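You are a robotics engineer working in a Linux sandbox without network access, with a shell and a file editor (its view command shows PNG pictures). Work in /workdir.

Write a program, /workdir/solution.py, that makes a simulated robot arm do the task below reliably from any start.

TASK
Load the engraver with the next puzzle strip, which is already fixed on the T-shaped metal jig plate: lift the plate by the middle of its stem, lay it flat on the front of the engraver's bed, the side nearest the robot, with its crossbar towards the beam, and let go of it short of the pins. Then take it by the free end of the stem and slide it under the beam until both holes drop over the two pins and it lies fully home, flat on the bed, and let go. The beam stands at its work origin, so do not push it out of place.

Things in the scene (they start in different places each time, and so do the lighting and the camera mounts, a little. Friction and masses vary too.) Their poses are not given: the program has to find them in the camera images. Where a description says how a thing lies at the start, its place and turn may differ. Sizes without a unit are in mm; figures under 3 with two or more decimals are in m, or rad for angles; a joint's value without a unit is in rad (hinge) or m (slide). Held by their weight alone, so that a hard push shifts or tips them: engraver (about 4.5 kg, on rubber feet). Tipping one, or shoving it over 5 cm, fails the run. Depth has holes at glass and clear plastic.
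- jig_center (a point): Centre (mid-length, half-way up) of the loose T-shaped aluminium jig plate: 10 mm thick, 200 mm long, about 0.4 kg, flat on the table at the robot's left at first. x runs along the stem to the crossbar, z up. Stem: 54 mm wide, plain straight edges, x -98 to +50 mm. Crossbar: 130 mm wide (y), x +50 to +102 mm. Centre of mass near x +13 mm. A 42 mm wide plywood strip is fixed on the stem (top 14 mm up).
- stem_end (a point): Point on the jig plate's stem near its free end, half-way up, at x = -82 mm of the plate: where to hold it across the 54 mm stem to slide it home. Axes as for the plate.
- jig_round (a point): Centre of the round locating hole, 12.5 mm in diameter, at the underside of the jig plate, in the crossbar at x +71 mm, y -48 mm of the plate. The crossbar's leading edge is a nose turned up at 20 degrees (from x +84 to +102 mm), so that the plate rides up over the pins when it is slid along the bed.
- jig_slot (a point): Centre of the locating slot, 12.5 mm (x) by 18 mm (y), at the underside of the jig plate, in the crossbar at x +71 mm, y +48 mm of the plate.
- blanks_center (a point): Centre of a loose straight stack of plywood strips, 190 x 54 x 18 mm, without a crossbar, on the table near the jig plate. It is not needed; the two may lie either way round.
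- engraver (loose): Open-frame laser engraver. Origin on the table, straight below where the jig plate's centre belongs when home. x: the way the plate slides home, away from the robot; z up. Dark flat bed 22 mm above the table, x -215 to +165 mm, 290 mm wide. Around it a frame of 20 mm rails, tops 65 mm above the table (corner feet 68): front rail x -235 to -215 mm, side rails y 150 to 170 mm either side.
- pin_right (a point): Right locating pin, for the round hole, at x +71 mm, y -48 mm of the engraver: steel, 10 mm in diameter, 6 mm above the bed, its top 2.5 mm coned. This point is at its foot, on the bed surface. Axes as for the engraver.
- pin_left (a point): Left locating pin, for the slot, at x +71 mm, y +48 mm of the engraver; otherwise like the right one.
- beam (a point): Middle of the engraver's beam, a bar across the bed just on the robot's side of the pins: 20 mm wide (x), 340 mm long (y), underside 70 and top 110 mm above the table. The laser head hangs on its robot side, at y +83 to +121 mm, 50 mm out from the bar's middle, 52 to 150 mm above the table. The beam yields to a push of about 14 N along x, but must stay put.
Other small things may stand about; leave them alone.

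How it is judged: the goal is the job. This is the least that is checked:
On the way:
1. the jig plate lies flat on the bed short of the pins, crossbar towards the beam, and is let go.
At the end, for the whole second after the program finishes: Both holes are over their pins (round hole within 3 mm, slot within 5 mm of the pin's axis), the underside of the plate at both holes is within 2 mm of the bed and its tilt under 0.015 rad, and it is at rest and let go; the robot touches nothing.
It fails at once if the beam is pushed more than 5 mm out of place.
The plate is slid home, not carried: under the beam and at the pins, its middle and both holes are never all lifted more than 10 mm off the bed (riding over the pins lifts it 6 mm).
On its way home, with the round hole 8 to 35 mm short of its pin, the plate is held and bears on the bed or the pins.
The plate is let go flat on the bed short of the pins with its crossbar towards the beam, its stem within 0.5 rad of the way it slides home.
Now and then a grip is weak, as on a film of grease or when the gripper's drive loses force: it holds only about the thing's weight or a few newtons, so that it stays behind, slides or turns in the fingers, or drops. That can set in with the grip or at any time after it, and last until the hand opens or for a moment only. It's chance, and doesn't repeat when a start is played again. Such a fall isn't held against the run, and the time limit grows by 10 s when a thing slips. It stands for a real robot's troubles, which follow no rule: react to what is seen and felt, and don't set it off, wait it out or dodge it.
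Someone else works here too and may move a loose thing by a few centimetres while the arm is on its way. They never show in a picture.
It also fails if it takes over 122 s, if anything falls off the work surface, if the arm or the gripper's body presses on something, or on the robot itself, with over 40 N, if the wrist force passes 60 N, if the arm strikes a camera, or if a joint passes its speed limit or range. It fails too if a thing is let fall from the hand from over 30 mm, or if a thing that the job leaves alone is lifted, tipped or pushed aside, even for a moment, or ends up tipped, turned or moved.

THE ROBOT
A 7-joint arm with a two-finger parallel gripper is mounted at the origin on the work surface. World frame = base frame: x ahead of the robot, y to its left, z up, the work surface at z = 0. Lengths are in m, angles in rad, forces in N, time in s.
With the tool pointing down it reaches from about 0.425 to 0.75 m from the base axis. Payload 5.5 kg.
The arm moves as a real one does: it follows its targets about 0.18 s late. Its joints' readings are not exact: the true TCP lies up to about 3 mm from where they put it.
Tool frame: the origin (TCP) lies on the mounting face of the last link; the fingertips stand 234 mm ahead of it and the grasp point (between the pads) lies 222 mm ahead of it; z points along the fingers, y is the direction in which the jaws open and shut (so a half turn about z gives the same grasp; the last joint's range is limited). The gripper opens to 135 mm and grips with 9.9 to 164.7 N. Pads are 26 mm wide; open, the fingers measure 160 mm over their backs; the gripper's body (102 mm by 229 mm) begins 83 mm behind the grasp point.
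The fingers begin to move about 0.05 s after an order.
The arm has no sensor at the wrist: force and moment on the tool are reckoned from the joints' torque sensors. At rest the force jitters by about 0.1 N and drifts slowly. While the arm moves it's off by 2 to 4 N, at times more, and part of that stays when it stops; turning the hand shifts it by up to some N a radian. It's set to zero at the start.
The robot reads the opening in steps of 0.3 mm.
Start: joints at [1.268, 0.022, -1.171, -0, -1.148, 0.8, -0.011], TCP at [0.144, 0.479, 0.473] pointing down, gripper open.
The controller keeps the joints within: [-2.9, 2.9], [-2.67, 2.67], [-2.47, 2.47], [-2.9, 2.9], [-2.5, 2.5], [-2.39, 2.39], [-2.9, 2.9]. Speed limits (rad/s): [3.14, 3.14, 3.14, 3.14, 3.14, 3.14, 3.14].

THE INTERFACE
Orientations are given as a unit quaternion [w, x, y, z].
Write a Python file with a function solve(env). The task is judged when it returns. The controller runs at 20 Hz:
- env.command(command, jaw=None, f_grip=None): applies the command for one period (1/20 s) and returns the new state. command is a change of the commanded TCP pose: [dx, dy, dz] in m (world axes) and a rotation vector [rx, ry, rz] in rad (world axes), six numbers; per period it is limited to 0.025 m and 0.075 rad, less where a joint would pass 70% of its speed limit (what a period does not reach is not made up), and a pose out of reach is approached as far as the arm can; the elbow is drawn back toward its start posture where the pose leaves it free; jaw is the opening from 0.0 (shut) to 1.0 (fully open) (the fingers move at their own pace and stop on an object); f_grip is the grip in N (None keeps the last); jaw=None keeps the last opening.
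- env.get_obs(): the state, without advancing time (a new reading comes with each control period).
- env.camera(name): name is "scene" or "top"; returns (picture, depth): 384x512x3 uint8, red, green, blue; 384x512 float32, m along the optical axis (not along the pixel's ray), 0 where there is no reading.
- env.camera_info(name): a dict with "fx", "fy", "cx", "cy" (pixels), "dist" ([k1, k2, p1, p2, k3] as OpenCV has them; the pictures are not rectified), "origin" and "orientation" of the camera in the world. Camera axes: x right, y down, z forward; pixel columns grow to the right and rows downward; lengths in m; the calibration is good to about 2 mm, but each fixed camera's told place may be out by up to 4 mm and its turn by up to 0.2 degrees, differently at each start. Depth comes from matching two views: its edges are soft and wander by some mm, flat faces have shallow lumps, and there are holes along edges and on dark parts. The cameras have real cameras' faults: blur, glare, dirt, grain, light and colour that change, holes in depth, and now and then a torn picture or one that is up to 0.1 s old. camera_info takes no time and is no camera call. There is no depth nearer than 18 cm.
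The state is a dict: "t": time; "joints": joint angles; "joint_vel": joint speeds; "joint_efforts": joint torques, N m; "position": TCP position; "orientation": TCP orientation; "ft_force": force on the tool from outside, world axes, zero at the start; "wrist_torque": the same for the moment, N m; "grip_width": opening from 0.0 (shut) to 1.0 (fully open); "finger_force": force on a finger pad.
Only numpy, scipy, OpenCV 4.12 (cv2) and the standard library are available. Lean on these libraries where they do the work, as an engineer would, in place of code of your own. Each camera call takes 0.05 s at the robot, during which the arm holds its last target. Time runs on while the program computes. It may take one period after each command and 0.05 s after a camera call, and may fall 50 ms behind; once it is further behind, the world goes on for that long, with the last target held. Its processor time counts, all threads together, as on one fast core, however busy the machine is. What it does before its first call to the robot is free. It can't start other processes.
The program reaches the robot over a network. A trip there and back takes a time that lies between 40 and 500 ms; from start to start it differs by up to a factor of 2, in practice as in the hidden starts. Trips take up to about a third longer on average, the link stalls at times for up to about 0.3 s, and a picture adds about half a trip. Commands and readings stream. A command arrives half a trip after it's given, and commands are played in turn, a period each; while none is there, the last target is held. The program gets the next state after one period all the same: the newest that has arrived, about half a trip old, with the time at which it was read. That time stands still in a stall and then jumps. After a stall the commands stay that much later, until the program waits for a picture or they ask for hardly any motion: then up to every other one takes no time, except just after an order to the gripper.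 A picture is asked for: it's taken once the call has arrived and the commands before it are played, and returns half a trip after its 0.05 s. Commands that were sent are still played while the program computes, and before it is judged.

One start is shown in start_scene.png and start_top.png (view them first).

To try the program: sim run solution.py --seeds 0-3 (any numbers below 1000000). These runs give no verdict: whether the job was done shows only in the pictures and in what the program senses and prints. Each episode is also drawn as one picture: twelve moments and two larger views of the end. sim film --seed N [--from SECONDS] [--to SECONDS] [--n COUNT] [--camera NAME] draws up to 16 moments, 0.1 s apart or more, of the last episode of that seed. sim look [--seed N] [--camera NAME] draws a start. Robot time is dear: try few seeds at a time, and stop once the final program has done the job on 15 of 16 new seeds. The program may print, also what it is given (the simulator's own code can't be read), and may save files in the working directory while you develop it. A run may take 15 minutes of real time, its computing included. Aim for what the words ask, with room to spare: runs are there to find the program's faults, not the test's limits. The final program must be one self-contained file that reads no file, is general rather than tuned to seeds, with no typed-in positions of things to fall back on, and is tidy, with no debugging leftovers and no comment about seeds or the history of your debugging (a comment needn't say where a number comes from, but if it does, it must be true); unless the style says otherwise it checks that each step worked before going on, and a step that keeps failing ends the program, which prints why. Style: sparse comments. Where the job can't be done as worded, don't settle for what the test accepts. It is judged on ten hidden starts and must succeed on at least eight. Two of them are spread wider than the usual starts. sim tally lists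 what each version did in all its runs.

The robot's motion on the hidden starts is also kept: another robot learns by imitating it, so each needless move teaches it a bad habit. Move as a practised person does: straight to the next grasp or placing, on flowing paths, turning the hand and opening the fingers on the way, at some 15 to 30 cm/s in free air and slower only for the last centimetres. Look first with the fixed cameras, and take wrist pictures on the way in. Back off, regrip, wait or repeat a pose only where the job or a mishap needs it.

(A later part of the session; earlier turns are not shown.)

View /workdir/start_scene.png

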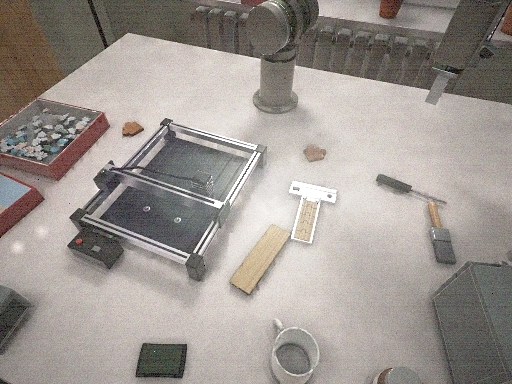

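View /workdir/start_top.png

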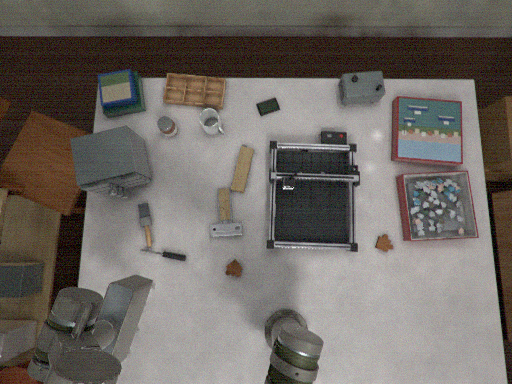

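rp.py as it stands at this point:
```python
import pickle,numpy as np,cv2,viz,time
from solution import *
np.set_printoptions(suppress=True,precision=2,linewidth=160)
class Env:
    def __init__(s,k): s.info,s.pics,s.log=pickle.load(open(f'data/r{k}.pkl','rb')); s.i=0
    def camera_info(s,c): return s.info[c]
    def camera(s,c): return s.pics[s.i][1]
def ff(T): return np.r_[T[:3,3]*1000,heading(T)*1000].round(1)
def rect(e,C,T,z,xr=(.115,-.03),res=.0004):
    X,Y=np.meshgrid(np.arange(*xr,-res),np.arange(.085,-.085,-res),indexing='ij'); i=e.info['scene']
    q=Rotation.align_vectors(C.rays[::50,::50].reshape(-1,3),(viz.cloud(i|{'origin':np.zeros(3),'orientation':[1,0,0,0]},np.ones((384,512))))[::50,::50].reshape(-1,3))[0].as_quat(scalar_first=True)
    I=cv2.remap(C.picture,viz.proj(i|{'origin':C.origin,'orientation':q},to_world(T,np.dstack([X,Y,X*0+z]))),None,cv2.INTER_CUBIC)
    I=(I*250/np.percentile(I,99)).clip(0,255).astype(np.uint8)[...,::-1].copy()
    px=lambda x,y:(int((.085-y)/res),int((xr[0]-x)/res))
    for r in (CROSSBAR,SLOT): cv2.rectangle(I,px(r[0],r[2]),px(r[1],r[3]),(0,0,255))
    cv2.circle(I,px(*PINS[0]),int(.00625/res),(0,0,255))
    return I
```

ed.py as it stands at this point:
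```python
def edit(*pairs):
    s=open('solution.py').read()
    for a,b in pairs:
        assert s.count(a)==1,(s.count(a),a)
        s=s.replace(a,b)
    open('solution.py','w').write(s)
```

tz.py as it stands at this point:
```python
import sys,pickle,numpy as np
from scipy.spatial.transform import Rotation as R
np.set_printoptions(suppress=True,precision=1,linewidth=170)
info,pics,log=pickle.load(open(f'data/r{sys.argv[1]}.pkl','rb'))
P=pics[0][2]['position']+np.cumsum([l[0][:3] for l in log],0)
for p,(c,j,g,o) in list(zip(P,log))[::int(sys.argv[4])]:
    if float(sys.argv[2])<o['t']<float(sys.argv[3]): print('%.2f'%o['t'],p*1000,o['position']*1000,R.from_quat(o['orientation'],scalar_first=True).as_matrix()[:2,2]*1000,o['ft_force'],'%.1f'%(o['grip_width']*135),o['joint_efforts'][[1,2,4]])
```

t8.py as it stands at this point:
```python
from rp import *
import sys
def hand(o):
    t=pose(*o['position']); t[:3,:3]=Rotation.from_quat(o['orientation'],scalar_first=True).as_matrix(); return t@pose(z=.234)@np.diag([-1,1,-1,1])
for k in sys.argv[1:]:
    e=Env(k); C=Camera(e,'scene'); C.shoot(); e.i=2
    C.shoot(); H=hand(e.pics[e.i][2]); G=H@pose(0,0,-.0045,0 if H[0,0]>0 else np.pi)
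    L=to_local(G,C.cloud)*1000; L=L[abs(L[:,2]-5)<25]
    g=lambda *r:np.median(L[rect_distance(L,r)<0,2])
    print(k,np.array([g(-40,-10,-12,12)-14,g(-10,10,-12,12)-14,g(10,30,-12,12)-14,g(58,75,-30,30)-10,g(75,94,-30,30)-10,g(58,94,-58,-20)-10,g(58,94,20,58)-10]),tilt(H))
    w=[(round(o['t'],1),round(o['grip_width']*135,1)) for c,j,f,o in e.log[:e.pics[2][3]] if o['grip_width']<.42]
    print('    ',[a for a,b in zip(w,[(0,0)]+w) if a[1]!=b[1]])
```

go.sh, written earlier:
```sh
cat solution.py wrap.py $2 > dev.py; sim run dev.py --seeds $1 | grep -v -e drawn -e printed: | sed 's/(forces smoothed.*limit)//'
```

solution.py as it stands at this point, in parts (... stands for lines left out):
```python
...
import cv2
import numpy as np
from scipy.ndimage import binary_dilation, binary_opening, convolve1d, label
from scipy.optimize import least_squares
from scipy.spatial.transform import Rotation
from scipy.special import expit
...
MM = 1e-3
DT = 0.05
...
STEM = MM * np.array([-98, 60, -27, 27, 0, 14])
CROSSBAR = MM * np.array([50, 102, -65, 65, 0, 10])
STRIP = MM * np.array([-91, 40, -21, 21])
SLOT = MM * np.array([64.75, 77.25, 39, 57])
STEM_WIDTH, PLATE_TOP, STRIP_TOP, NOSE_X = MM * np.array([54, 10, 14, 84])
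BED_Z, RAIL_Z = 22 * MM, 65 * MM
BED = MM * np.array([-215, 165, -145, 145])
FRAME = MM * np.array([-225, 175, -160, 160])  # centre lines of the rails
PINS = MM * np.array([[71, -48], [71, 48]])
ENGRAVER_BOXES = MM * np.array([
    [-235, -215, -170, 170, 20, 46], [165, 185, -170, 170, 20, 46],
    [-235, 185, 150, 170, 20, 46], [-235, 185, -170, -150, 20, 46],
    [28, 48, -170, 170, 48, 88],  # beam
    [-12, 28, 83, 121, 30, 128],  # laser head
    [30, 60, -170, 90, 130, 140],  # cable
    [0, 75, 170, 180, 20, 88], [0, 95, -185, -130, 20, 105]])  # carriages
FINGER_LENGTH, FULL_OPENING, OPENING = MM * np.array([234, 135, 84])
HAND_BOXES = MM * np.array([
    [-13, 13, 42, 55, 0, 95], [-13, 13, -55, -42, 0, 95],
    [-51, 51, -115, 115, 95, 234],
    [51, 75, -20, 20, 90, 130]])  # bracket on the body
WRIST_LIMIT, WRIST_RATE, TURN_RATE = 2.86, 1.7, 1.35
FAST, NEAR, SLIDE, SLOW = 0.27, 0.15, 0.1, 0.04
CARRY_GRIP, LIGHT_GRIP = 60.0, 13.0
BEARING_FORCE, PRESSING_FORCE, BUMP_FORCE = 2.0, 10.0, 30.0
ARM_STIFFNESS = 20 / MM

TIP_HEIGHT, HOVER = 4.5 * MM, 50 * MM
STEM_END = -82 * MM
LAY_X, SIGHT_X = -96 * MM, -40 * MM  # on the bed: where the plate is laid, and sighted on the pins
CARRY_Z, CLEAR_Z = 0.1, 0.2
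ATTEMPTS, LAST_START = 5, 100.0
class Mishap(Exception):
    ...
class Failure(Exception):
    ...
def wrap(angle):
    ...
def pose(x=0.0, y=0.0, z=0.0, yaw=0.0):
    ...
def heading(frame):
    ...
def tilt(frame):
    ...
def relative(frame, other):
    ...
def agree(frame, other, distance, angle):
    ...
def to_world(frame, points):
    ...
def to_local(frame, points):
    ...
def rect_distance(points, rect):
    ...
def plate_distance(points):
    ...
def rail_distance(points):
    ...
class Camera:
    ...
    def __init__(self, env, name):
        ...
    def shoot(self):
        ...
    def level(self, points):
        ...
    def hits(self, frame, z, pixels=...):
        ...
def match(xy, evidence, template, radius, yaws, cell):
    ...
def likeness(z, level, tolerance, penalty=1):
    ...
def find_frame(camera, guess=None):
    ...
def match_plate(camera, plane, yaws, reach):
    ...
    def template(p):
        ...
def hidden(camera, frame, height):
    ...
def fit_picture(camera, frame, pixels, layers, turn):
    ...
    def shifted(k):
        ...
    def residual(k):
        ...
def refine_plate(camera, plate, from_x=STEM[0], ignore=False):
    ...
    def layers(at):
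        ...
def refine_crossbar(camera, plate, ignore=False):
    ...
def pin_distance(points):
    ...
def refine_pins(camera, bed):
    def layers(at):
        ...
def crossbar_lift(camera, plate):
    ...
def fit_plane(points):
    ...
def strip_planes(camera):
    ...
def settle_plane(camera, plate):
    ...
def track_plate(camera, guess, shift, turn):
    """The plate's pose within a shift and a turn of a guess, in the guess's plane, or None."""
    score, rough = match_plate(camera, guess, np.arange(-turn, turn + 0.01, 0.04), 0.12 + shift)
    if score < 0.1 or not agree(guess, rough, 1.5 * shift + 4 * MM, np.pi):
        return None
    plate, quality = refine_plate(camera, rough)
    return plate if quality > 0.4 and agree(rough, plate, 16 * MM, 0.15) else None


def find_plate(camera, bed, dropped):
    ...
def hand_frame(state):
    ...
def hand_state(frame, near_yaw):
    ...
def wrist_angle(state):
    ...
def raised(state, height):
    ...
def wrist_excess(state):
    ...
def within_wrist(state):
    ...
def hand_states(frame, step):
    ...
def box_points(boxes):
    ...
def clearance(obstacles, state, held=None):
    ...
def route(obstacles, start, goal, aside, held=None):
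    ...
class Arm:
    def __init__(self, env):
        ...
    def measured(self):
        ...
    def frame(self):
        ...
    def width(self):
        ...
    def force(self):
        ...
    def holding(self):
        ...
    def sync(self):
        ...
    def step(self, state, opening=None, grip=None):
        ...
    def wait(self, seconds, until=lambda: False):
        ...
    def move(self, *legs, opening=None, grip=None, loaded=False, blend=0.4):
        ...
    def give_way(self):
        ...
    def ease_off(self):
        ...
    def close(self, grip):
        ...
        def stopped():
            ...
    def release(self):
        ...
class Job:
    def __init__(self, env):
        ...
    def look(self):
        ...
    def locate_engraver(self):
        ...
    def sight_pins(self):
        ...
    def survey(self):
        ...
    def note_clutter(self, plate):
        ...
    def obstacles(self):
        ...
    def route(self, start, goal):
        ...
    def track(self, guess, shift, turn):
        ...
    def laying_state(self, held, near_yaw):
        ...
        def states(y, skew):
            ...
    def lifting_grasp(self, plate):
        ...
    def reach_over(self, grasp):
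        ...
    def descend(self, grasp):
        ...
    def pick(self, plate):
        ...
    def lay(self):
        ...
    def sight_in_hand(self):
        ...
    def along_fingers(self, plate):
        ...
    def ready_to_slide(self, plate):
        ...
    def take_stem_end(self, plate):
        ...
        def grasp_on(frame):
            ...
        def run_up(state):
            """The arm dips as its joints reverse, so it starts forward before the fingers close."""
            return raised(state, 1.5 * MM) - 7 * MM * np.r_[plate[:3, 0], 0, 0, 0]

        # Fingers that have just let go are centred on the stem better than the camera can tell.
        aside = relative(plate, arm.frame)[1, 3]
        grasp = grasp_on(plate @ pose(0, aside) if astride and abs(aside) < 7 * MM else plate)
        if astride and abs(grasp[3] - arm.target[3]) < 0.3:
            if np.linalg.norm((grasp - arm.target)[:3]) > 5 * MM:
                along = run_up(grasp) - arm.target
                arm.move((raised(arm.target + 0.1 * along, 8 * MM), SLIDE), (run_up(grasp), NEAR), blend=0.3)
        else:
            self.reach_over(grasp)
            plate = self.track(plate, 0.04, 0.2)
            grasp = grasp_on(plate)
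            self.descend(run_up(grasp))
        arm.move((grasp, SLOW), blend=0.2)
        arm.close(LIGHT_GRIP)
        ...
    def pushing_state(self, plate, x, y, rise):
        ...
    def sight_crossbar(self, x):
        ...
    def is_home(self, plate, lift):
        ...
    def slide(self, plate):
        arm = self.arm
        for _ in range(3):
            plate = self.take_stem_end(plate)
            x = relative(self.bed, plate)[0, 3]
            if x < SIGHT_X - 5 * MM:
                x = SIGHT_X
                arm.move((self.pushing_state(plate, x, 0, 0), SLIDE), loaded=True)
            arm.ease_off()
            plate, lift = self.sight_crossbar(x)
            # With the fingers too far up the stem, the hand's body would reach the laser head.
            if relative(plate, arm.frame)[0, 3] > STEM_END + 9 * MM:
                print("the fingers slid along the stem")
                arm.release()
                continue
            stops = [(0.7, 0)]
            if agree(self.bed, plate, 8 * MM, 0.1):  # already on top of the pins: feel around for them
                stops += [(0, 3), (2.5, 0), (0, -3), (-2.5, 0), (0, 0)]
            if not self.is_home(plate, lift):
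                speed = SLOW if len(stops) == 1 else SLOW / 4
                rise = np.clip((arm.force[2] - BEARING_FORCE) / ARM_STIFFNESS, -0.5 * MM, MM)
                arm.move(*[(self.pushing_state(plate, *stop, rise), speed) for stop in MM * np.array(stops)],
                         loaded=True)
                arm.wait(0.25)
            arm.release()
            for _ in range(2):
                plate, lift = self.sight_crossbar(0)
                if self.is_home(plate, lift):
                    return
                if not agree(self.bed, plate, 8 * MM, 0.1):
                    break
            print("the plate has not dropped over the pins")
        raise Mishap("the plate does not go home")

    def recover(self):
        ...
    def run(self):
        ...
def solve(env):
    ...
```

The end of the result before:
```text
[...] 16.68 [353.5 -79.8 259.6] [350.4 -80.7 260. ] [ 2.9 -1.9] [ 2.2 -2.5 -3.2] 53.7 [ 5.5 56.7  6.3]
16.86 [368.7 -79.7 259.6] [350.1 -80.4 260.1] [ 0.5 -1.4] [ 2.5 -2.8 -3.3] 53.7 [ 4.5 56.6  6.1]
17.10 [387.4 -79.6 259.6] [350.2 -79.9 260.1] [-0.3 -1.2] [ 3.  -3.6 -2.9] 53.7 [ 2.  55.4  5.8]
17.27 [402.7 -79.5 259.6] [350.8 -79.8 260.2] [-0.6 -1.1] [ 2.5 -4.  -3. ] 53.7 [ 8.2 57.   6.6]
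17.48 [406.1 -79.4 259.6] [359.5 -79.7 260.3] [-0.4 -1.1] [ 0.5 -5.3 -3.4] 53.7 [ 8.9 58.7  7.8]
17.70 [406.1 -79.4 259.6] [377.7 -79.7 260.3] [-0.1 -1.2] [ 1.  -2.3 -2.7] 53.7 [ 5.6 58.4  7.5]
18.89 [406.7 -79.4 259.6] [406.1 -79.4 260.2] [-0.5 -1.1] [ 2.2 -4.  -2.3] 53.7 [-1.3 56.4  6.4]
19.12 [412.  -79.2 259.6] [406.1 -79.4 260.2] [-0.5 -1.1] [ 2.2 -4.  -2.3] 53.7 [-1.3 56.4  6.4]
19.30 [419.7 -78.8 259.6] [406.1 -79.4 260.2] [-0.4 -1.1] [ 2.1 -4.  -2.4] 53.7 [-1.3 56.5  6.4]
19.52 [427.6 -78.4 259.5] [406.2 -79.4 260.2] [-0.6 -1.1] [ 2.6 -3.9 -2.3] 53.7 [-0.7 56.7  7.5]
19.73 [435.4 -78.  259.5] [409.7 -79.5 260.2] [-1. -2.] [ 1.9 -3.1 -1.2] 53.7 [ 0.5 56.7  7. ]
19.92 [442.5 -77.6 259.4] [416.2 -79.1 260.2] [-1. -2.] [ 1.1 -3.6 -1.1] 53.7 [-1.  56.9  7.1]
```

```bash
cd /workdir; python3 - <<'E'
from rp import *
e=Env('1.00149'); C=Camera(e,'scene'); C.shoot(); P=find_plate(C,None,False)
for e.i in (1,2):
    C.shoot(); s,r=match_plate(C,P,np.arange(-.4,.41,.04),.19); Q,q=refine_plate(C,r); print(s,ff(r),ff(Q),q)
cv2.imwrite('pics/o.png',np.hstack([e.pics[i][1][0][...,::-1] for i in (1,2)]))
E
```

View /workdir/pics/o.png

```text
0.5691877007484436 [  472.1   262.6     0.  -3093.9] [  489.3   262.1     0.  -3058.9] 0.6619898979594783
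0.6161102056503296 [  472.1   262.6     0.  -3093.9] [  480.    261.2     0.  -3055.3] 0.5987932796048046
```

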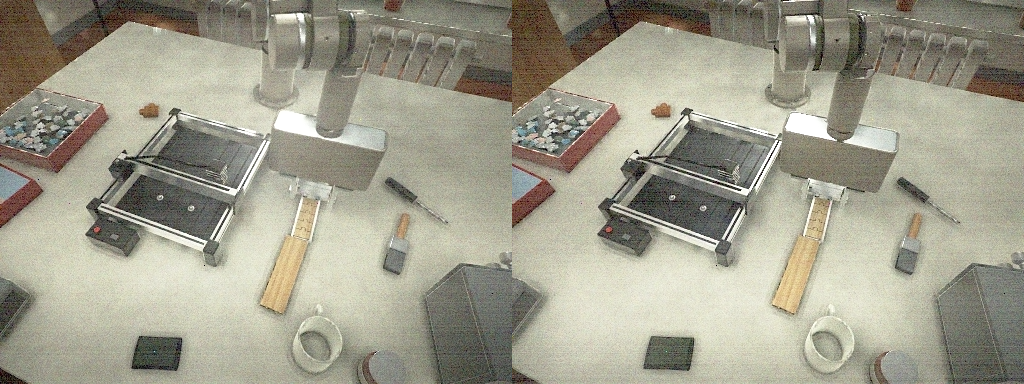

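```bash
cd /workdir; python3 - <<'E'
from ed import edit
edit(('''    return plate if quality > 0.4 and agree(rough, plate, 16 * MM, 0.15) else None
''','''    plain = score > 0.45
    if plain:  # depth then tells the place along the stem, where shadows and other wood mislead colour
        along = relative(plate, rough)[0, 3]
        plate = plate @ pose(along - np.clip(along, -3 * MM, 3 * MM))
    if quality > 0.4 and agree(rough, plate, 16 * MM, 0.15):
        return plate
    return rough if plain else None
'''),
("self.pushing_state(plate, x, 0, 0), SLIDE","self.pushing_state(plate, x, 0, -0.4 * MM), SLIDE"),
("= 2.0, 10.0, 30.0","= 3.0, 12.0, 30.0"),("ARM_STIFFNESS = 20 / MM","ARM_STIFFNESS = 10 / MM"),("ARM_STIFFNESS, -0.5 * MM, MM)","ARM_STIFFNESS, -0.7 * MM, 0.5 * MM)"),
('''blend=0.3)
        else:''','''blend=0.3)
                arm.move((grasp, SLOW), blend=0.2)
        else:'''),
('''            self.descend(run_up(grasp))
        arm.move((grasp, SLOW), blend=0.2)
''','''            self.descend(raised(run_up(grasp), 2 * MM))
            arm.move((grasp, SLOW / 3), blend=0.2)
'''))
E
sh go.sh 6 inj.py; sh go.sh 20-31
```

```text
seed 6: ran (28.12 s, 1.83 s of it while the program computed)
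  peaks : {'wrist_N': 13.71, 'joint_speed': 0.44}
    1.67 survey [  442.4   231.2     0.  -2568.4] [ 639.6 -135.3   22.    57.4]
    6.67 pick [    0.      0.     -4.5 -3141.6] j7 -0.097 [-1.04 -1.96  4.18]
    12.97 lay [-96.  -17.4   2.  248.3] [   -4.3    -0.1    -4.5 -3141.6] pins 3 [0.11 0.06]
    22.27 sight_crossbar [-38.8  -0.3   0.   30.2] [0.22 0.89] hand [-82.7   5.7   3.8 -30.2] [-0.65 -2.36 -1.11]
    25.37 sight_crossbar [ 0.4 -0.2  0.   7.4] [-0.33  0.25] hand [-83.6   2.2   3.2  -7.4] [-0.48 -3.12  0.49]
    the plate is home
    key 1.00297
1 run
seed 20: ran (22.93 s, 1.81 s of it while the program computed)
  peaks : {'wrist_N': 14.31, 'joint_speed': 0.46}
    1.73 survey [ 542.1  364.     0.  2977.4] [ 562.5 -216.4   22.  -102.6]
    6.84 pick [ 0.   0.  -4.5  0. ] j7 -2.39 [-1.92 -3.67  3.3 ]
    12.71 lay [-96.  -0.   0.   0.] [ 3.6 -1.  -4.5 -0. ] pins 3 [0.06 0.03]
    17.22 sight_crossbar [-38.8   0.    0.    9.3] [ 0.35 -0.56] hand [-83.3   1.3   3.8  -9.9] [ 1.95 -0.87  0.79]
    20.27 sight_crossbar [ 0.5 -0.8  0.   8. ] [ 0.09 -0.27] hand [-83.1   2.7   3.5  -7.9] [3.25 0.06 0.78]
    the plate is home
    key 1.01413
seed 21: ran (21.72 s, 1.82 s of it while the program computed)
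  peaks : {'wrist_N': 11.58, 'joint_speed': 0.53}
    1.56 survey [  458.6   327.4     0.  -3079.2] [ 578.3  -74.9   22.  -148.9]
    6.23 pick [ 0.   0.  -4.5  0. ] j7 -2.591 [-0.36 -1.25  3.27]
    12.16 lay [-96.  -0.   0.   0.] [ 0.  -0.6 -4.5  0. ] pins 3 [0.37 0.07]
    16.27 sight_crossbar [-39.6   0.4   0.   -3.9] [0.48 1.11] hand [-82.   -0.8   3.6   4.1] [ 1.17 -0.    0.13]
    19.19 sight_crossbar [ 0.5 -1.4  0.   1.4] [ 0.66 -0.05] hand [-82.1   0.7   3.3  -2.8] [ 0.38 -1.74  0.66]
    the plate is home
    key 1.00323
seed 22: ran (21.51 s, 1.79 s of it while the program computed)
  peaks : {'wrist_N': 7.28, 'joint_speed': 0.43}
    1.59 survey [ 447.4  380.5    0.  2568.9] [ 547.8  -92.3   22.  -137.9]
    6.38 pick [ 0.   0.  -4.5  0. ] j7 -1.877 [ 0.23 -0.42  3.07]
    11.86 lay [-96.  -0.   0.  -0.] [-2.8  4.3 -4.5  0. ] pins 3 [0.11 0.27]
    16.03 sight_crossbar [-40.5  -5.2   0.    6.2] [0.51 1.25] hand [-81.4   0.5   3.7  -7.6] [-3.01  0.76  0.81]
    18.94 sight_crossbar [  0.1   0.6   0.  -26.4] [0.87 0.29] hand [-80.6  -5.2   3.4  26.4] [-0.93  1.82  1.06]
    the plate is home
    key 1.01486
seed 23: ran (37.55 s, 5.99 s of it while the program computed)
  peaks : {'wrist_N': 47.41, 'joint_speed': 0.44}; upsets: ['jig was moved 27 mm at 3.2 s']
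    1.65 survey [ 489.5  275.3    0.  2728.8] [ 552.1 -208.2   22.    -7.9]
    6.67 pick [ 0.   0.  -4.5  0. ] j7 -2.188 [-3.49  1.5   3.84]
    12.41 lay [-96.   0.   0.  -0.] [-0.6  6.6 -4.5 -0. ] pins 3 [0.45 0.07]
    the hand met an obstacle; trying again
    22.83 recover [-98.  -11.7   0.   -5.3] 0.0
    31.92 sight_crossbar [-40.3   0.2   0.   11.2] [-0.4  -0.71] hand [-82.    0.7   4.1 -12.8] [-4.33 -3.49 -0.19]
    34.93 sight_crossbar [-0.8  0.2  0.   1.1] [ 0.46 -0.58] hand [-80.7  -1.1   3.7  -1. ] [-2.31 -2.69 -0.51]
    the plate is home
    key 1.00808
seed 24: ran (23.55 s, 1.77 s of it while the program computed)
  peaks : {'wrist_N': 26.45, 'joint_speed': 0.48}; upsets: ['jig was moved 35 mm at 3.5 s']
    1.79 survey [ 497.4  315.3    0.  2945.1] [ 584.7 -199.9   22.    -0.7]
    7.18 pick [ 0.   0.  -4.5  0. ] j7 -2.376 [-3.47 -5.36 19.06]
    13.01 lay [-96.   0.   0.   0.] [ 4.4  5.6 -4.5 -0. ] pins 3 [0.08 0.03]
    17.55 sight_crossbar [-39.7  -3.5   0.    8.2] [-0.47  0.59] hand [-82.8  -2.7   3.9  -9.6] [-2.43  2.13  4.19]
    20.64 sight_crossbar [ 0.1 -1.1  0.   4.6] [-0.51 -0.46] hand [-81.9  -2.4   4.1  -4.5] [-0.85  1.18 -0.46]
    the plate is home
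    key 1.01535
seed 25: ran (28.39 s, 1.91 s of it while the program computed)
  peaks : {'wrist_N': 11.47, 'joint_speed': 0.44}
    1.75 survey [  437.4   310.1     0.  -2519.6] [ 618.  -164.1   22.  -108. ]
    6.67 pick [    0.      0.     -4.5 -3141.6] j7 0.002 [-2.92 -0.97  6.93]
    13.14 lay [-96.   -7.4   0.  106.3] [   -2.1     1.9    -4.5 -3141.6] pins 3 [0.22 0.04]
    22.53 sight_crossbar [-40.9  -0.4   0.  -16. ] [0.74 0.7 ] hand [-80.8  -1.1   3.9  16.1] [-3.56 -0.09  6.01]
    25.68 sight_crossbar [ 0.8 -1.1  0.  11.5] [-0.52 -0.45] hand [-80.8   4.2   4.2 -11.3] [-1.05  1.17  0.92]
    the plate is home
    key 1.00967
seed 26: ran (28.96 s, 4.03 s of it while the program computed)
  peaks : {'wrist_N': 34.8, 'joint_speed': 0.46}
    1.66 survey [ 444.8  326.     0.  2698.7] [ 593.6 -116.    22.   173.3]
    6.35 pick [ 0.   0.  -4.5  0. ] j7 -2.077 [-0.86  0.77  2.31]
    11.86 lay [-96.   0.   0.   0.] [ 6.6  4.8 -4.5  0. ] pins 3 [0.25 0.09]
    the hand met an obstacle; trying again
    16.47 recover [-97.2  -5.    0.    5.6] 0.0
    23.22 sight_crossbar [-39.2   0.8   0.   -6.4] [-0.1   0.06] hand [-82.4  -1.5   4.    6.3] [-0.56 -0.83 -2.02]
    26.32 sight_crossbar [  1.3   0.7   0.  -21.9] [0.57 0.25] hand [-82.9  -4.5   3.5  22. ] [-0.75  0.42 -0.34]
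    the plate is home
    key 1.01206
seed 27: ran (22.33 s, 1.82 s of it while the program computed)
  peaks : {'wrist_N': 21.53, 'joint_speed': 0.48}; upsets: ['jig was moved 32 mm at 3.3 s']
    1.59 survey [  603.5   351.      0.  -2999.8] [ 562.4 -106.3   22.    -5.6]
    6.85 pick [ 0.   0.  -4.5  0. ] j7 -2.793 [-4.88  4.13 15.16]
    12.70 lay [-96.   0.   0.  -0.] [ 7.5  6.  -4.5 -0. ] pins 3 [0.23 0.14]
    16.92 sight_crossbar [-37.6  -1.3   0.   12.4] [ 0.67 -0.62] hand [-84.1  -3.1   3.2 -14.4] [-5.48 -1.25 -1.69]
    19.80 sight_crossbar [ 1.1 -0.6  0.  13.1] [-0.02 -1.22] hand [-84.5  -2.7   2.7 -13. ] [-3.92 -0.45  0.44]
    the plate is home
    key 1.01960
seed 28: ran (23.56 s, 1.77 s of it while the program computed)
  peaks : {'wrist_N': 12.36, 'joint_speed': 0.53}
    1.75 survey [  446.    311.5     0.  -2919.2] [ 569.9 -181.9   22.  -159.6]
    6.92 pick [ 0.   0.  -4.5  0. ] j7 -2.767 [-0.26  1.39  3.8 ]
    13.17 lay [-96.  -0.   0.  -0.] [10.4  5.4 -4.5  0. ] pins 3 [0.04 0.04]
    17.65 sight_crossbar [-39.7  -0.4   0.    5. ] [0.21 0.9 ] hand [-82.4  -5.8   3.8  -6.2] [-2.76  0.64  0.72]
    20.86 sight_crossbar [-0.5 -1.2  0.   8.7] [-0.41 -0.01] hand [-81.5  -3.4   3.4  -9. ] [-1.74 -0.19 -0.  ]
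    the plate is home
    key 0.99842
seed 29: ran (22.05 s, 1.74 s of it while the program computed)
  peaks : {'wrist_N': 10.75, 'joint_speed': 0.53}
    1.68 survey [ 410.4  344.9    0.  2835.9] [ 616.3 -186.6   22.   -14.2]
    6.34 pick [ 0.   0.  -4.5  0. ] j7 -2.146 [-4.13  1.07  1.44]
    12.04 lay [-96.  -0.   0.  -0.] [ 9.4  1.3 -4.5 -0. ] pins 3 [0.07 0.03]
    16.36 sight_crossbar [-38.1  -2.6   0.   18.3] [ 0.22 -1.03] hand [-83.8   2.9   3.9 -19.2] [-2.93 -5.34  5.48]
    19.40 sight_crossbar [ 0.5 -1.   0.  11. ] [-0.01  0.77] hand [-83.3   2.7   4.1 -10.8] [-1.08 -3.58 -0.34]
    the plate is home
    key 1.02898
seed 30: ran (22.42 s, 1.72 s of it while the program computed)
  peaks : {'wrist_N': 12.53, 'joint_speed': 0.35}
    1.61 survey [  426.9   406.8     0.  -2617.6] [ 556.  -148.5   22.     1.9]
    6.28 pick [   0.     0.    -4.5 3141.6] j7 0.227 [-0.22  1.35  2.23]
    12.58 lay [-96.  -0.   0.   0.] [ -11.4   -8.3   -4.5 3141.6] pins 3 [0.25 0.18]
    16.87 sight_crossbar [-35.4   0.5   0.  -48.4] [ 1.76 -0.4 ] hand [  -86.     -7.7     3.7 -3094. ] [-2.8  -0.82 -2.53]
    19.81 sight_crossbar [ 0.1 -0.1  0.  -5.8] [ 0.26 -0.3 ] hand [  -85.5    -1.      3.3 -3135.8] [-2.23 -1.76  0.17]
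    the plate is home
    key 1.00042
seed 31: stopped at 12.82 s: the force at the wrist passed 60 N (12.82 s, 1.45 s of it while the program computed)
  peaks : {'wrist_N': 62.63, 'joint_speed': 0.39}; upsets: ['jig was moved 18 mm at 3.7 s']
    1.71 survey [ 506.   179.1    0.  2615.8] [565.4 -66.3  22.  -28.6]
    7.12 pick [-0.   0.  -4.5  0. ] j7 -2.317 [-2.06 -0.42  1.18]
    key 1.00780
12 run
```

```bash
cd /workdir; python3 tz.py 1.00780 7 13 3; python3 t8.py 1.00780 1.00808 1.01206; python3 tz.py 1.01206 11.4 13.4 2; echo;  python3 tz.py 1.00808 12 31 5
python3 - <<'E'
import pickle,cv2,numpy as np
rows=[]
for k,ix in (('1.00780',(0,1,2)),('1.00808',(2,3,4)),('1.00042',(2,3,4))):
    info,pics,log=pickle.load(open(f'data/r{k}.pkl','rb'))
    rows.append(np.hstack([cv2.resize(pics[i][1][0][80:280,90:310,::-1],None,fx=2.6,fy=2.6,interpolation=cv2.INTER_CUBIC) for i in ix]))
cv2.imwrite('pics/o.png',np.vstack(rows))
E
```

View /workdir/pics/o.png

```text
7.12 [508.2 160.1 237.8] [508.2 160.3 238.6] [0.5 1.9] [-2.1 -0.4  1.2] 53.1 [-16.   24.5   8.7]
7.30 [508.2 160.1 239.4] [508.3 160.3 238.6] [0.7 2. ] [-2.  -0.6  0.2] 53.1 [-15.8  23.3   8.9]
7.42 [508.2 160.1 250.8] [508.3 160.3 238.6] [0.8 2. ] [-3.  -0.8  7.9] 53.1 [-15.5  23.1   8.8]
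7.58 [508.2 160.1 279.5] [508.3 160.3 238.5] [0.8 2. ] [-2.9 -0.8  8.5] 53.1 [-15.8  22.8   9.1]
7.75 [507.7 158.4 314.3] [508.3 160.3 238.5] [0.7 2. ] [-2.8 -0.8  8.8] 53.1 [-16.2  22.6   9.3]
7.88 [505.  148.9 331.5] [508.3 160.3 238.6] [0.8 2. ] [-2.7 -0.8  8.8] 53.1 [-22.5  26.8   8.5]
8.05 [500.4 132.9 333.3] [508.4 160.4 238.8] [1.1 2.1] [-1.6 -0.2 -4.3] 53.1 [-82.3  65.1  -3. ]
8.19 [495.6 116.1 333.3] [507.9 160.2 254.9] [-5.3  0.2] [-3.2  0.5 -7.7] 53.1 [-91.4  67.1  -1.9]
8.34 [490.9  99.3 333.3] [508.3 160.  288.6] [-2.9  1. ] [ -1.8   3.2 -13.7] 53.1 [-88.7  65.2  -1.7]
8.47 [486.1  82.6 333.3] [508.1 156.8 315. ] [2.7 2.8] [-1.1  7.6 -8.8] 53.1 [-81.4  57.4  -3. ]
8.63 [481.3  65.8 333.3] [505.5 146.4 329.9] [6.  3.7] [-0.4  8.9 -8.5] 52.8 [-84.1  38.8  -3.2]
8.79 [476.5  49.1 333.3] [502.1 130.6 337.3] [9.3 4.3] [ 0.4 10.4 -5.2] 52.8 [-79.3  25.1  -4. ]
8.89 [471.8  32.3 333.3] [498.1 120.3 337.7] [4.4 3.8] [ -1.2  19.  -10.3] 52.8 [-81.5  27.7  -4.5]
8.89 [467.   15.5 333.3] [498.1 120.3 337.7] [4.4 3.8] [ -1.2  19.  -10.3] 52.8 [-81.5  27.7  -4.5]
9.24 [462.2  -1.2 333.3] [487.1  82.  338. ] [3.7 3.6] [ 1.4 17.2 -6.1] 52.8 [-75.5  26.2  -4.3]
9.38 [457.4 -18.  333.3] [483.7  71.4 338. ] [2.2 3.2] [ 1.1 13.3 -6.7] 52.8 [-73.4  27.5  -3.1]
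9.53 [452.7 -34.8 333.3] [482.4  66.6 338. ] [3.5 3.5] [ 2.2 21.2 -5.7] 52.8 [-75.7  25.3  -5. ]
9.68 [448.  -50.9 333.3] [479.2  55.  338. ] [3.5 3.3] [ 1.9 16.1 -7.3] 52.8 [-75.2  26.6  -4.1]
9.83 [445.2 -60.9 333.3] [474.2  38.2 337.8] [1.9 3.1] [ 2.1 14.9 -7.8] 52.8 [-74.6  27.5  -3.5]
9.97 [444.7 -62.7 333.3] [469.5  22.5 337.6] [0.3 3. ] [ 0.7 15.1 -7.7] 52.8 [-73.7  28.2  -2.5]
10.14 [444.7 -62.7 333.3] [464.    3.9 337.6] [-0.6  2.9] [ 0.7 15.1 -5.9] 52.8 [-71.9  27.7  -2.4]
11.37 [444.7 -62.9 333.3] [445.  -60.5 337.6] [-3.8  3.6] [-0.7 15.4 -2.9] 52.5 [-67.9  28.4  -0.1]
11.53 [444.9 -68.  332.8] [445.  -60.5 337.6] [-3.8  3.5] [-0.6 15.4 -2.9] 52.5 [-67.9  28.4  -0.1]
11.68 [445.5 -84.8 331. ] [445.  -60.5 337.6] [-3.8  3.6] [-0.7 15.5 -2.9] 52.5 [-67.9  28.3  -0.1]
11.82 [ 446.4 -106.7  328.8] [445.  -60.5 337.6] [-3.8  3.5] [-0.7 15.5 -2.9] 52.5 [-67.9  28.4  -0.1]
11.96 [ 447.2 -128.7  326.6] [445.  -61.1 337.6] [-3.5  3.2] [-0.6  2.4 -3.2] 53.4 [-67.8  26.   -0.2]
12.01 [ 448.  -150.7  324.3] [445.2 -61.4 337.3] [-2.1  3. ] [ 0.3  4.3 -1.9] 53.4 [-67.8  26.2   0.3]
12.28 [ 448.9 -172.7  322.1] [443.6 -72.1 336.5] [-1.1  2.9] [ 0.9  3.3 -3.6] 53.4 [-6.9 39.6  8.8]
12.42 [ 449.7 -194.7  319.8] [442.4 -85.5 334.5] [-3.1  3.4] [-4.4  9.6  4.2] 55.0 [-3.9 56.3 11.1]
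1.00780 [   nan -29.41  -7.91 -26.75 -14.1   -1.27    nan] 0.005242655896897067
     [(7.0, 53.4), (7.1, 53.1), (8.6, 52.8)]
1.00808 [1.91 1.89 2.58 2.19 2.53 1.31 1.99] 0.0020016644473369828
     [(6.6, 53.1)]
1.01206 [ 0.29 -1.43 -3.35 -5.13 -5.28 -5.91 -5.68] 0.002032363748746861
     [(6.3, 53.1), (8.9, 53.4), (9.0, 52.8)]
11.43 [ 493.5 -139.5  259.5] [ 493.5 -141.6  296.2] [ 2.6 -3.5] [ 0.6 -0.4 -3.5] 52.8 [-14.9  26.1   8.2]
11.55 [ 493.5 -139.5  259.5] [ 493.6 -140.6  280.9] [-0.4 -2.6] [ 1.   0.7 -3.9] 52.8 [-16.3  27.6   8.2]
11.65 [ 493.5 -139.5  259.5] [ 493.7 -140.1  272.5] [-0.9 -2.5] [-0.2  0.7 -3.6] 52.8 [-16.1  27.7   8.4]
11.74 [ 493.5 -139.5  259.5] [ 493.7 -139.8  267.5] [-0.7 -2.6] [-1.2  0.2 -0.6] 52.8 [-14.8  26.6   8.4]
11.86 [ 493.5 -139.5  259.5] [ 494.  -139.7  263.9] [ 0.8 -3. ] [-1.1 -0.6  2.2] 52.8 [-13.2  24.8   7.9]
11.94 [ 492.9 -139.6  260.2] [ 494.1 -139.7  263.6] [ 1.1 -3.1] [-5.4  0.3 26.7] 52.8 [-3.8 15.8  8.8]
12.05 [ 489.1 -140.3  263. ] [ 494.2 -139.7  263.5] [ 1.5 -3.2] [-6.3  0.7 31.8] 52.8 [-2.3 14.   9. ]
12.14 [ 494.3 -140.8  262.5] [ 494.2 -139.7  263.5] [ 1.6 -3.2] [-6.7  1.  33.2] 52.8 [-2.  13.7  9.1]
12.22 [ 494.3 -140.8  262.5] [ 494.2 -139.7  262.4] [ 2.  -3.3] [ 1.2 -0.  -1.4] 57.2 [-15.2  26.3   7.7]
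12.33 [ 494.3 -140.8  262.8] [ 493.8 -139.6  260.5] [ 0.1 -2.8] [ 1.   0.4 -0.9] 77.3 [-14.9  25.9   7.8]
12.43 [ 494.3 -140.8  266.8] [ 493.6 -139.5  260.2] [-0.5 -2.6] [ 1.2  0.7 -0.8] 82.9 [-16.   25.5   7.5]
12.56 [ 494.3 -140.8  279.9] [ 493.2 -139.4  259.5] [-1.8 -2.2] [ 1.6  0.3 -0.1] 83.9 [-63.6  24.3   2. ]
12.66 [ 494.3 -140.8  302.1] [ 493.  -139.4  259.2] [-2.6 -2.3] [ 0.7  0.5 -0.1] 83.9 [-46.5  39.2   1.6]
12.76 [ 494.3 -140.8  328.1] [ 492.8 -140.   259.2] [-3.2 -4.2] [0.6 0.9 0.4] 83.9 [-43.3  51.7   2.3]
12.83 [ 494.3 -140.8  354.3] [ 492.8 -140.1  259.3] [-3.2 -4.6] [0.9 0.4 0.5] 83.9 [-44.3  58.5   2.3]
12.96 [ 494.3 -140.8  380.5] [ 493.9 -140.4  261. ] [ 0.2 -5.6] [-0.1 -0.  -1.2] 83.9 [-57.2  59.    0.6]
13.05 [ 494.3 -140.8  405.4] [ 495.5 -140.9  264.4] [ 3.6 -6.6] [ 1.1 -0.  -2.8] 83.9 [-85.7  61.5  -4.5]
13.16 [ 494.3 -140.8  423.5] [ 495.1 -140.8  276.5] [-0.  -5.5] [ 0.2  0.2 -2.7] 83.9 [-84.2  63.7  -3.1]
13.25 [ 494.3 -140.8  431.6] [ 495.2 -140.8  294.4] [-0.  -5.6] [-1.   1.  -3.1] 83.9 [-81.1  63.3  -2. ]
13.35 [ 494.3 -140.8  433. ] [ 495.6 -141.   318. ] [ 1.4 -5.9] [ 0.4  1.3 -0.9] 83.9 [-77.7  61.   -2.7]

12.05 [ 456.6 -215.9  259.1] [ 456.8 -217.2  291.8] [ 1.3 -3.7] [-0.6 -2.4 -2.7] 52.8 [-13.3  25.5   8. ]
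12.31 [ 456.6 -215.9  259.1] [ 456.8 -216.2  267.1] [-1.6 -2.3] [-3.2 -2.9  1. ] 52.8 [-13.4  26.2   8.3]
12.52 [ 456.8 -218.   262.4] [ 456.9 -216.2  263.8] [-0.7 -2.8] [-10.3   1.9  40.7] 52.8 [ 0.7 11.9 10.4]
12.78 [ 456.8 -218.   262.6] [ 457.2 -216.3  261.6] [ 0.7 -3.4] [-1.1 -1.9 -0.3] 60.9 [-14.8  27.    7.5]
13.05 [ 456.8 -218.   290. ] [ 456.6 -216.   259.8] [-1.5 -2.3] [-1.9 -2.2 -0.1] 83.9 [-17.6  29.4   6.8]
13.31 [ 456.8 -218.   354. ] [ 456.4 -216.6  259.8] [-2.4 -4.2] [-2.4 -2.1 -0.7] 83.9 [-9.2 59.3  4.6]
13.56 [ 456.8 -218.   415.2] [ 458.  -217.5  264. ] [ 0.3 -5.9] [-2.7 -3.  -2. ] 83.9 [-35.5  60.8  -2.7]
13.80 [ 456.8 -218.   432.6] [ 458.  -217.5  294.1] [-7.2 -2.3] [-2.5 -2.8 -1.5] 83.9 [-78.6  62.   -2.6]
14.05 [ 456.8 -218.   432.6] [ 458.9 -217.9  356.3] [-5.  -3.3] [-2.6 -2.6 -0.8] 83.9 [-74.4  60.7  -1.9]
17.11 [ 449.5 -201.8  433.5] [ 456.6 -218.3  433.8] [-1.7 -6.2] [-0.2 -2.7 -1. ] 83.9 [-74.2  57.1  -1.8]
17.38 [ 423.8 -144.7  436.8] [ 456.6 -218.3  433.8] [-1.8 -6.1] [-0.2 -2.7 -1.2] 83.9 [-75.2  56.8  -1.9]
17.61 [396.3 -83.6 440.3] [ 454.  -215.8  437.1] [ 0.4 -7.2] [ 0.8 -5.   0.2] 83.9 [-79.1  21.1  -4. ]
17.83 [368.9 -22.5 443.8] [ 439.2 -183.1  438.1] [-5.1 -4.6] [-1.9 -4.1 -0.5] 83.9 [-78.   23.3  -3.1]
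18.10 [341.4  38.6 447.4] [ 412.2 -121.5  441.9] [-4.9 -5. ] [-1.3 -2.9 -0.1] 83.9 [-66.9  22.9  -2.5]
18.37 [313.9  99.7 450.9] [384.7 -60.2 445.3] [-4.1 -5.5] [-0.8 -3.8 -1. ] 83.9 [-59.9  23.4  -2.4]
18.63 [286.4 160.9 454.4] [355.9   4.3 448.9] [-3.3 -6. ] [ 0.7 -3.2 -1. ] 83.9 [-52.8  23.3  -2.3]
18.88 [258.9 222.  457.9] [329.8  63.  452.2] [-2.2 -6.5] [-0.9 -2.2 -0.1] 83.9 [-47.   23.   -1.6]
19.13 [231.4 283.1 461.4] [302.3 125.8 455.4] [ 1. -6.] [ 0.7 -3.   0.5] 83.9 [-43.   31.6  -1.6]
19.38 [203.9 344.2 464.9] [273.3 185.1 457.3] [ 4.  -4.4] [ 0.8 -2.  -2.4] 83.9 [15.1 55.9 11.2]
19.61 [176.4 405.3 468.4] [249.3 239.3 460.8] [ 5.2 -3.3] [ 0.5 -2.7 -0. ] 83.9 [14.7 55.5 10.1]
19.88 [150.7 462.4 471.7] [220.  306.2 465.1] [ 6. -2.] [ 0.1 -0.1 -0.3] 83.9 [11.5 56.3 10. ]
20.11 [143.4 478.6 472.6] [195.9 361.  468.7] [ 6.4 -1. ] [-0.2 -0.9 -0.2] 83.9 [ 8.2 57.2 10.4]
23.10 [148.8 462.1 469.4] [143.4 478.7 473.2] [ 1.  -0.1] [1.2 0.4 1.5] 83.9 [-9.6 55.1  9.3]
23.33 [167.9 404.  457.9] [143.4 478.7 473.2] [ 1.  -0.2] [1.2 0.4 1.4] 83.9 [-9.8 54.9  9.3]
23.61 [188.2 341.8 445.5] [143.6 477.4 472.7] [ 0.7 -1. ] [0.8 4.2 1.1] 83.9 [-82.2  21.   -5.1]
23.85 [208.6 279.6 433.2] [155.  442.3 466. ] [-0.4 -3.9] [-1.6  1.9  0.5] 83.9 [-76.6  20.8  -3.4]
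24.06 [229.  217.3 420.9] [171.7 393.4 456.9] [-0.6 -3.8] [-1.2  1.6  0.5] 83.9 [-68.1  21.2  -2.9]
24.33 [249.4 155.1 408.6] [194.5 325.2 443.6] [-0.9 -3.4] [-1.2  0.6  0.4] 83.9 [-58.9  21.6  -2.7]
24.59 [269.7  92.9 396.3] [216.  260.9 431. ] [-1.2 -2.9] [-1.   0.6 -0.4] 83.9 [-51.5  22.   -2.6]
24.86 [290.1  30.7 383.9] [238.1 194.5 417.9] [-1.4 -2.3] [-1.   0.5  0.7] 83.9 [-44.2  21.8  -2.4]
25.11 [310.5 -31.5 371.6] [258.8 132.3 405.5] [-1.6 -1.9] [-1.5 -0.4  1. ] 83.9 [-39.   22.1  -1.8]
25.36 [330.9 -93.8 359.3] [278.3  70.  393.1] [-4.5 -2.1] [ 0.2 -0.7 -0.1] 83.9 [-18.1  23.6   7.5]
25.58 [ 351.2 -156.   347. ] [295.1  14.3 384.2] [ 0.4 -1. ] [-1.2 -1.4  0.1] 83.9 [21.  23.8  9.4]
25.84 [ 368.6 -209.2  336.5] [314.8 -49.2 367.8] [-8.2  0.4] [-1.2 -1.5 -0.6] 83.9 [18.2 57.7  9.7]
26.10 [ 371.6 -218.2  334.7] [ 336.  -112.8  355. ] [-7.7  1.6] [-3.  -1.8  0. ] 83.9 [15.3 57.9  9.8]
27.20 [ 371.6 -218.2  334.5] [ 371.7 -217.9  335.2] [ 1.8 -0.4] [-3.2 -0.7 -0.5] 83.9 [-2.  57.9  9. ]
27.47 [ 369.1 -216.9  319.7] [ 371.7 -218.   335.2] [ 1.8 -0.5] [-2.9 -0.9 -0.6] 83.9 [-2.1 57.9  8.9]
27.72 [ 365.6 -215.2  285.5] [ 371.8 -218.   335.2] [ 1.8 -0.5] [-3.  -0.9 -0.6] 83.9 [-2.2 57.3  8.9]
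27.96 [ 365.5 -215.1  266.1] [ 371.6 -217.9  334. ] [1.1 0. ] [-1.2 -2.9  1. ] 83.9 [-14.7  20.2   7.8]
28.22 [ 365.5 -215.1  263.5] [ 367.7 -215.8  305.1] [-1.8  1.7] [-0.1 -3.3  1. ] 83.9 [-21.6  23.4   7.9]
28.44 [ 367.2 -215.1  262.6] [ 366.  -214.9  279.6] [ 1.6 -0.3] [-2.4 -2.8  0. ] 83.9 [-2.  26.   7.9]
28.72 [ 370.1 -215.1  261.1] [ 365.7 -214.7  266. ] [0.6 0.3] [-2.5 -3.   0. ] 83.9 [-2.7 25.7  7.7]
28.97 [ 372.4 -215.1  260. ] [ 366.1 -214.9  263.9] [0.3 0.4] [-2.9 -2.8  0.2] 83.9 [-1.6 27.2  8. ]
29.20 [ 372.5 -215.1  260. ] [ 367.  -215.5  261.4] [-1.8  1.7] [-1.6 -2.4  0.5] 83.9 [-1.8 40.7  7.7]
29.48 [ 372.5 -215.1  260. ] [ 369.6 -215.1  258.9] [-3.8  1.7] [-2.3 -2.6  0.3] 83.9 [-2.8 56.9  7.8]
29.72 [ 372.5 -215.1  260. ] [ 372.  -215.2  259.9] [-1.  -0.7] [-2.1 -3.3 -1.9] 53.7 [-4.  57.5  7.7]
29.97 [ 374.  -214.9  259.9] [ 372.4 -215.2  260.3] [-0.5 -1.1] [-3.2 -2.9 -1.7] 53.7 [-4.3 58.   8.7]
30.20 [ 391.6 -212.7  259.8] [ 372.5 -215.2  260.4] [-0.2 -1.2] [-3.3 -2.9 -1.9] 53.7 [-5.1 58.1  9.6]
30.48 [ 415.5 -209.5  259.7] [ 372.9 -215.4  260.5] [ 0.8 -1.8] [-2.9 -2.2 -1.9] 53.7 [-2.4 58.7  8.9]
30.69 [ 429.5 -207.7  259.6] [ 380.8 -214.8  260.6] [ 4.2 -3.8] [-3.1 -3.7 -0.4] 53.7 [-0.1 58.4  8.6]
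30.97 [ 430.  -207.7  259.6] [ 403.3 -211.5  260.5] [ 0.9 -1.8] [-3.3 -3.3  1.9] 53.7 [-2.7 57.4  8.6]
numpy/_core/fromnumeric.py:3860: RuntimeWarning: Mean of empty slice.
  return _methods._mean(a, axis=axis, dtype=dtype,
numpy/_core/_methods.py:144: RuntimeWarning: invalid value encountered in scalar divide
  ret = ret.dtype.type(ret / rcount)
```

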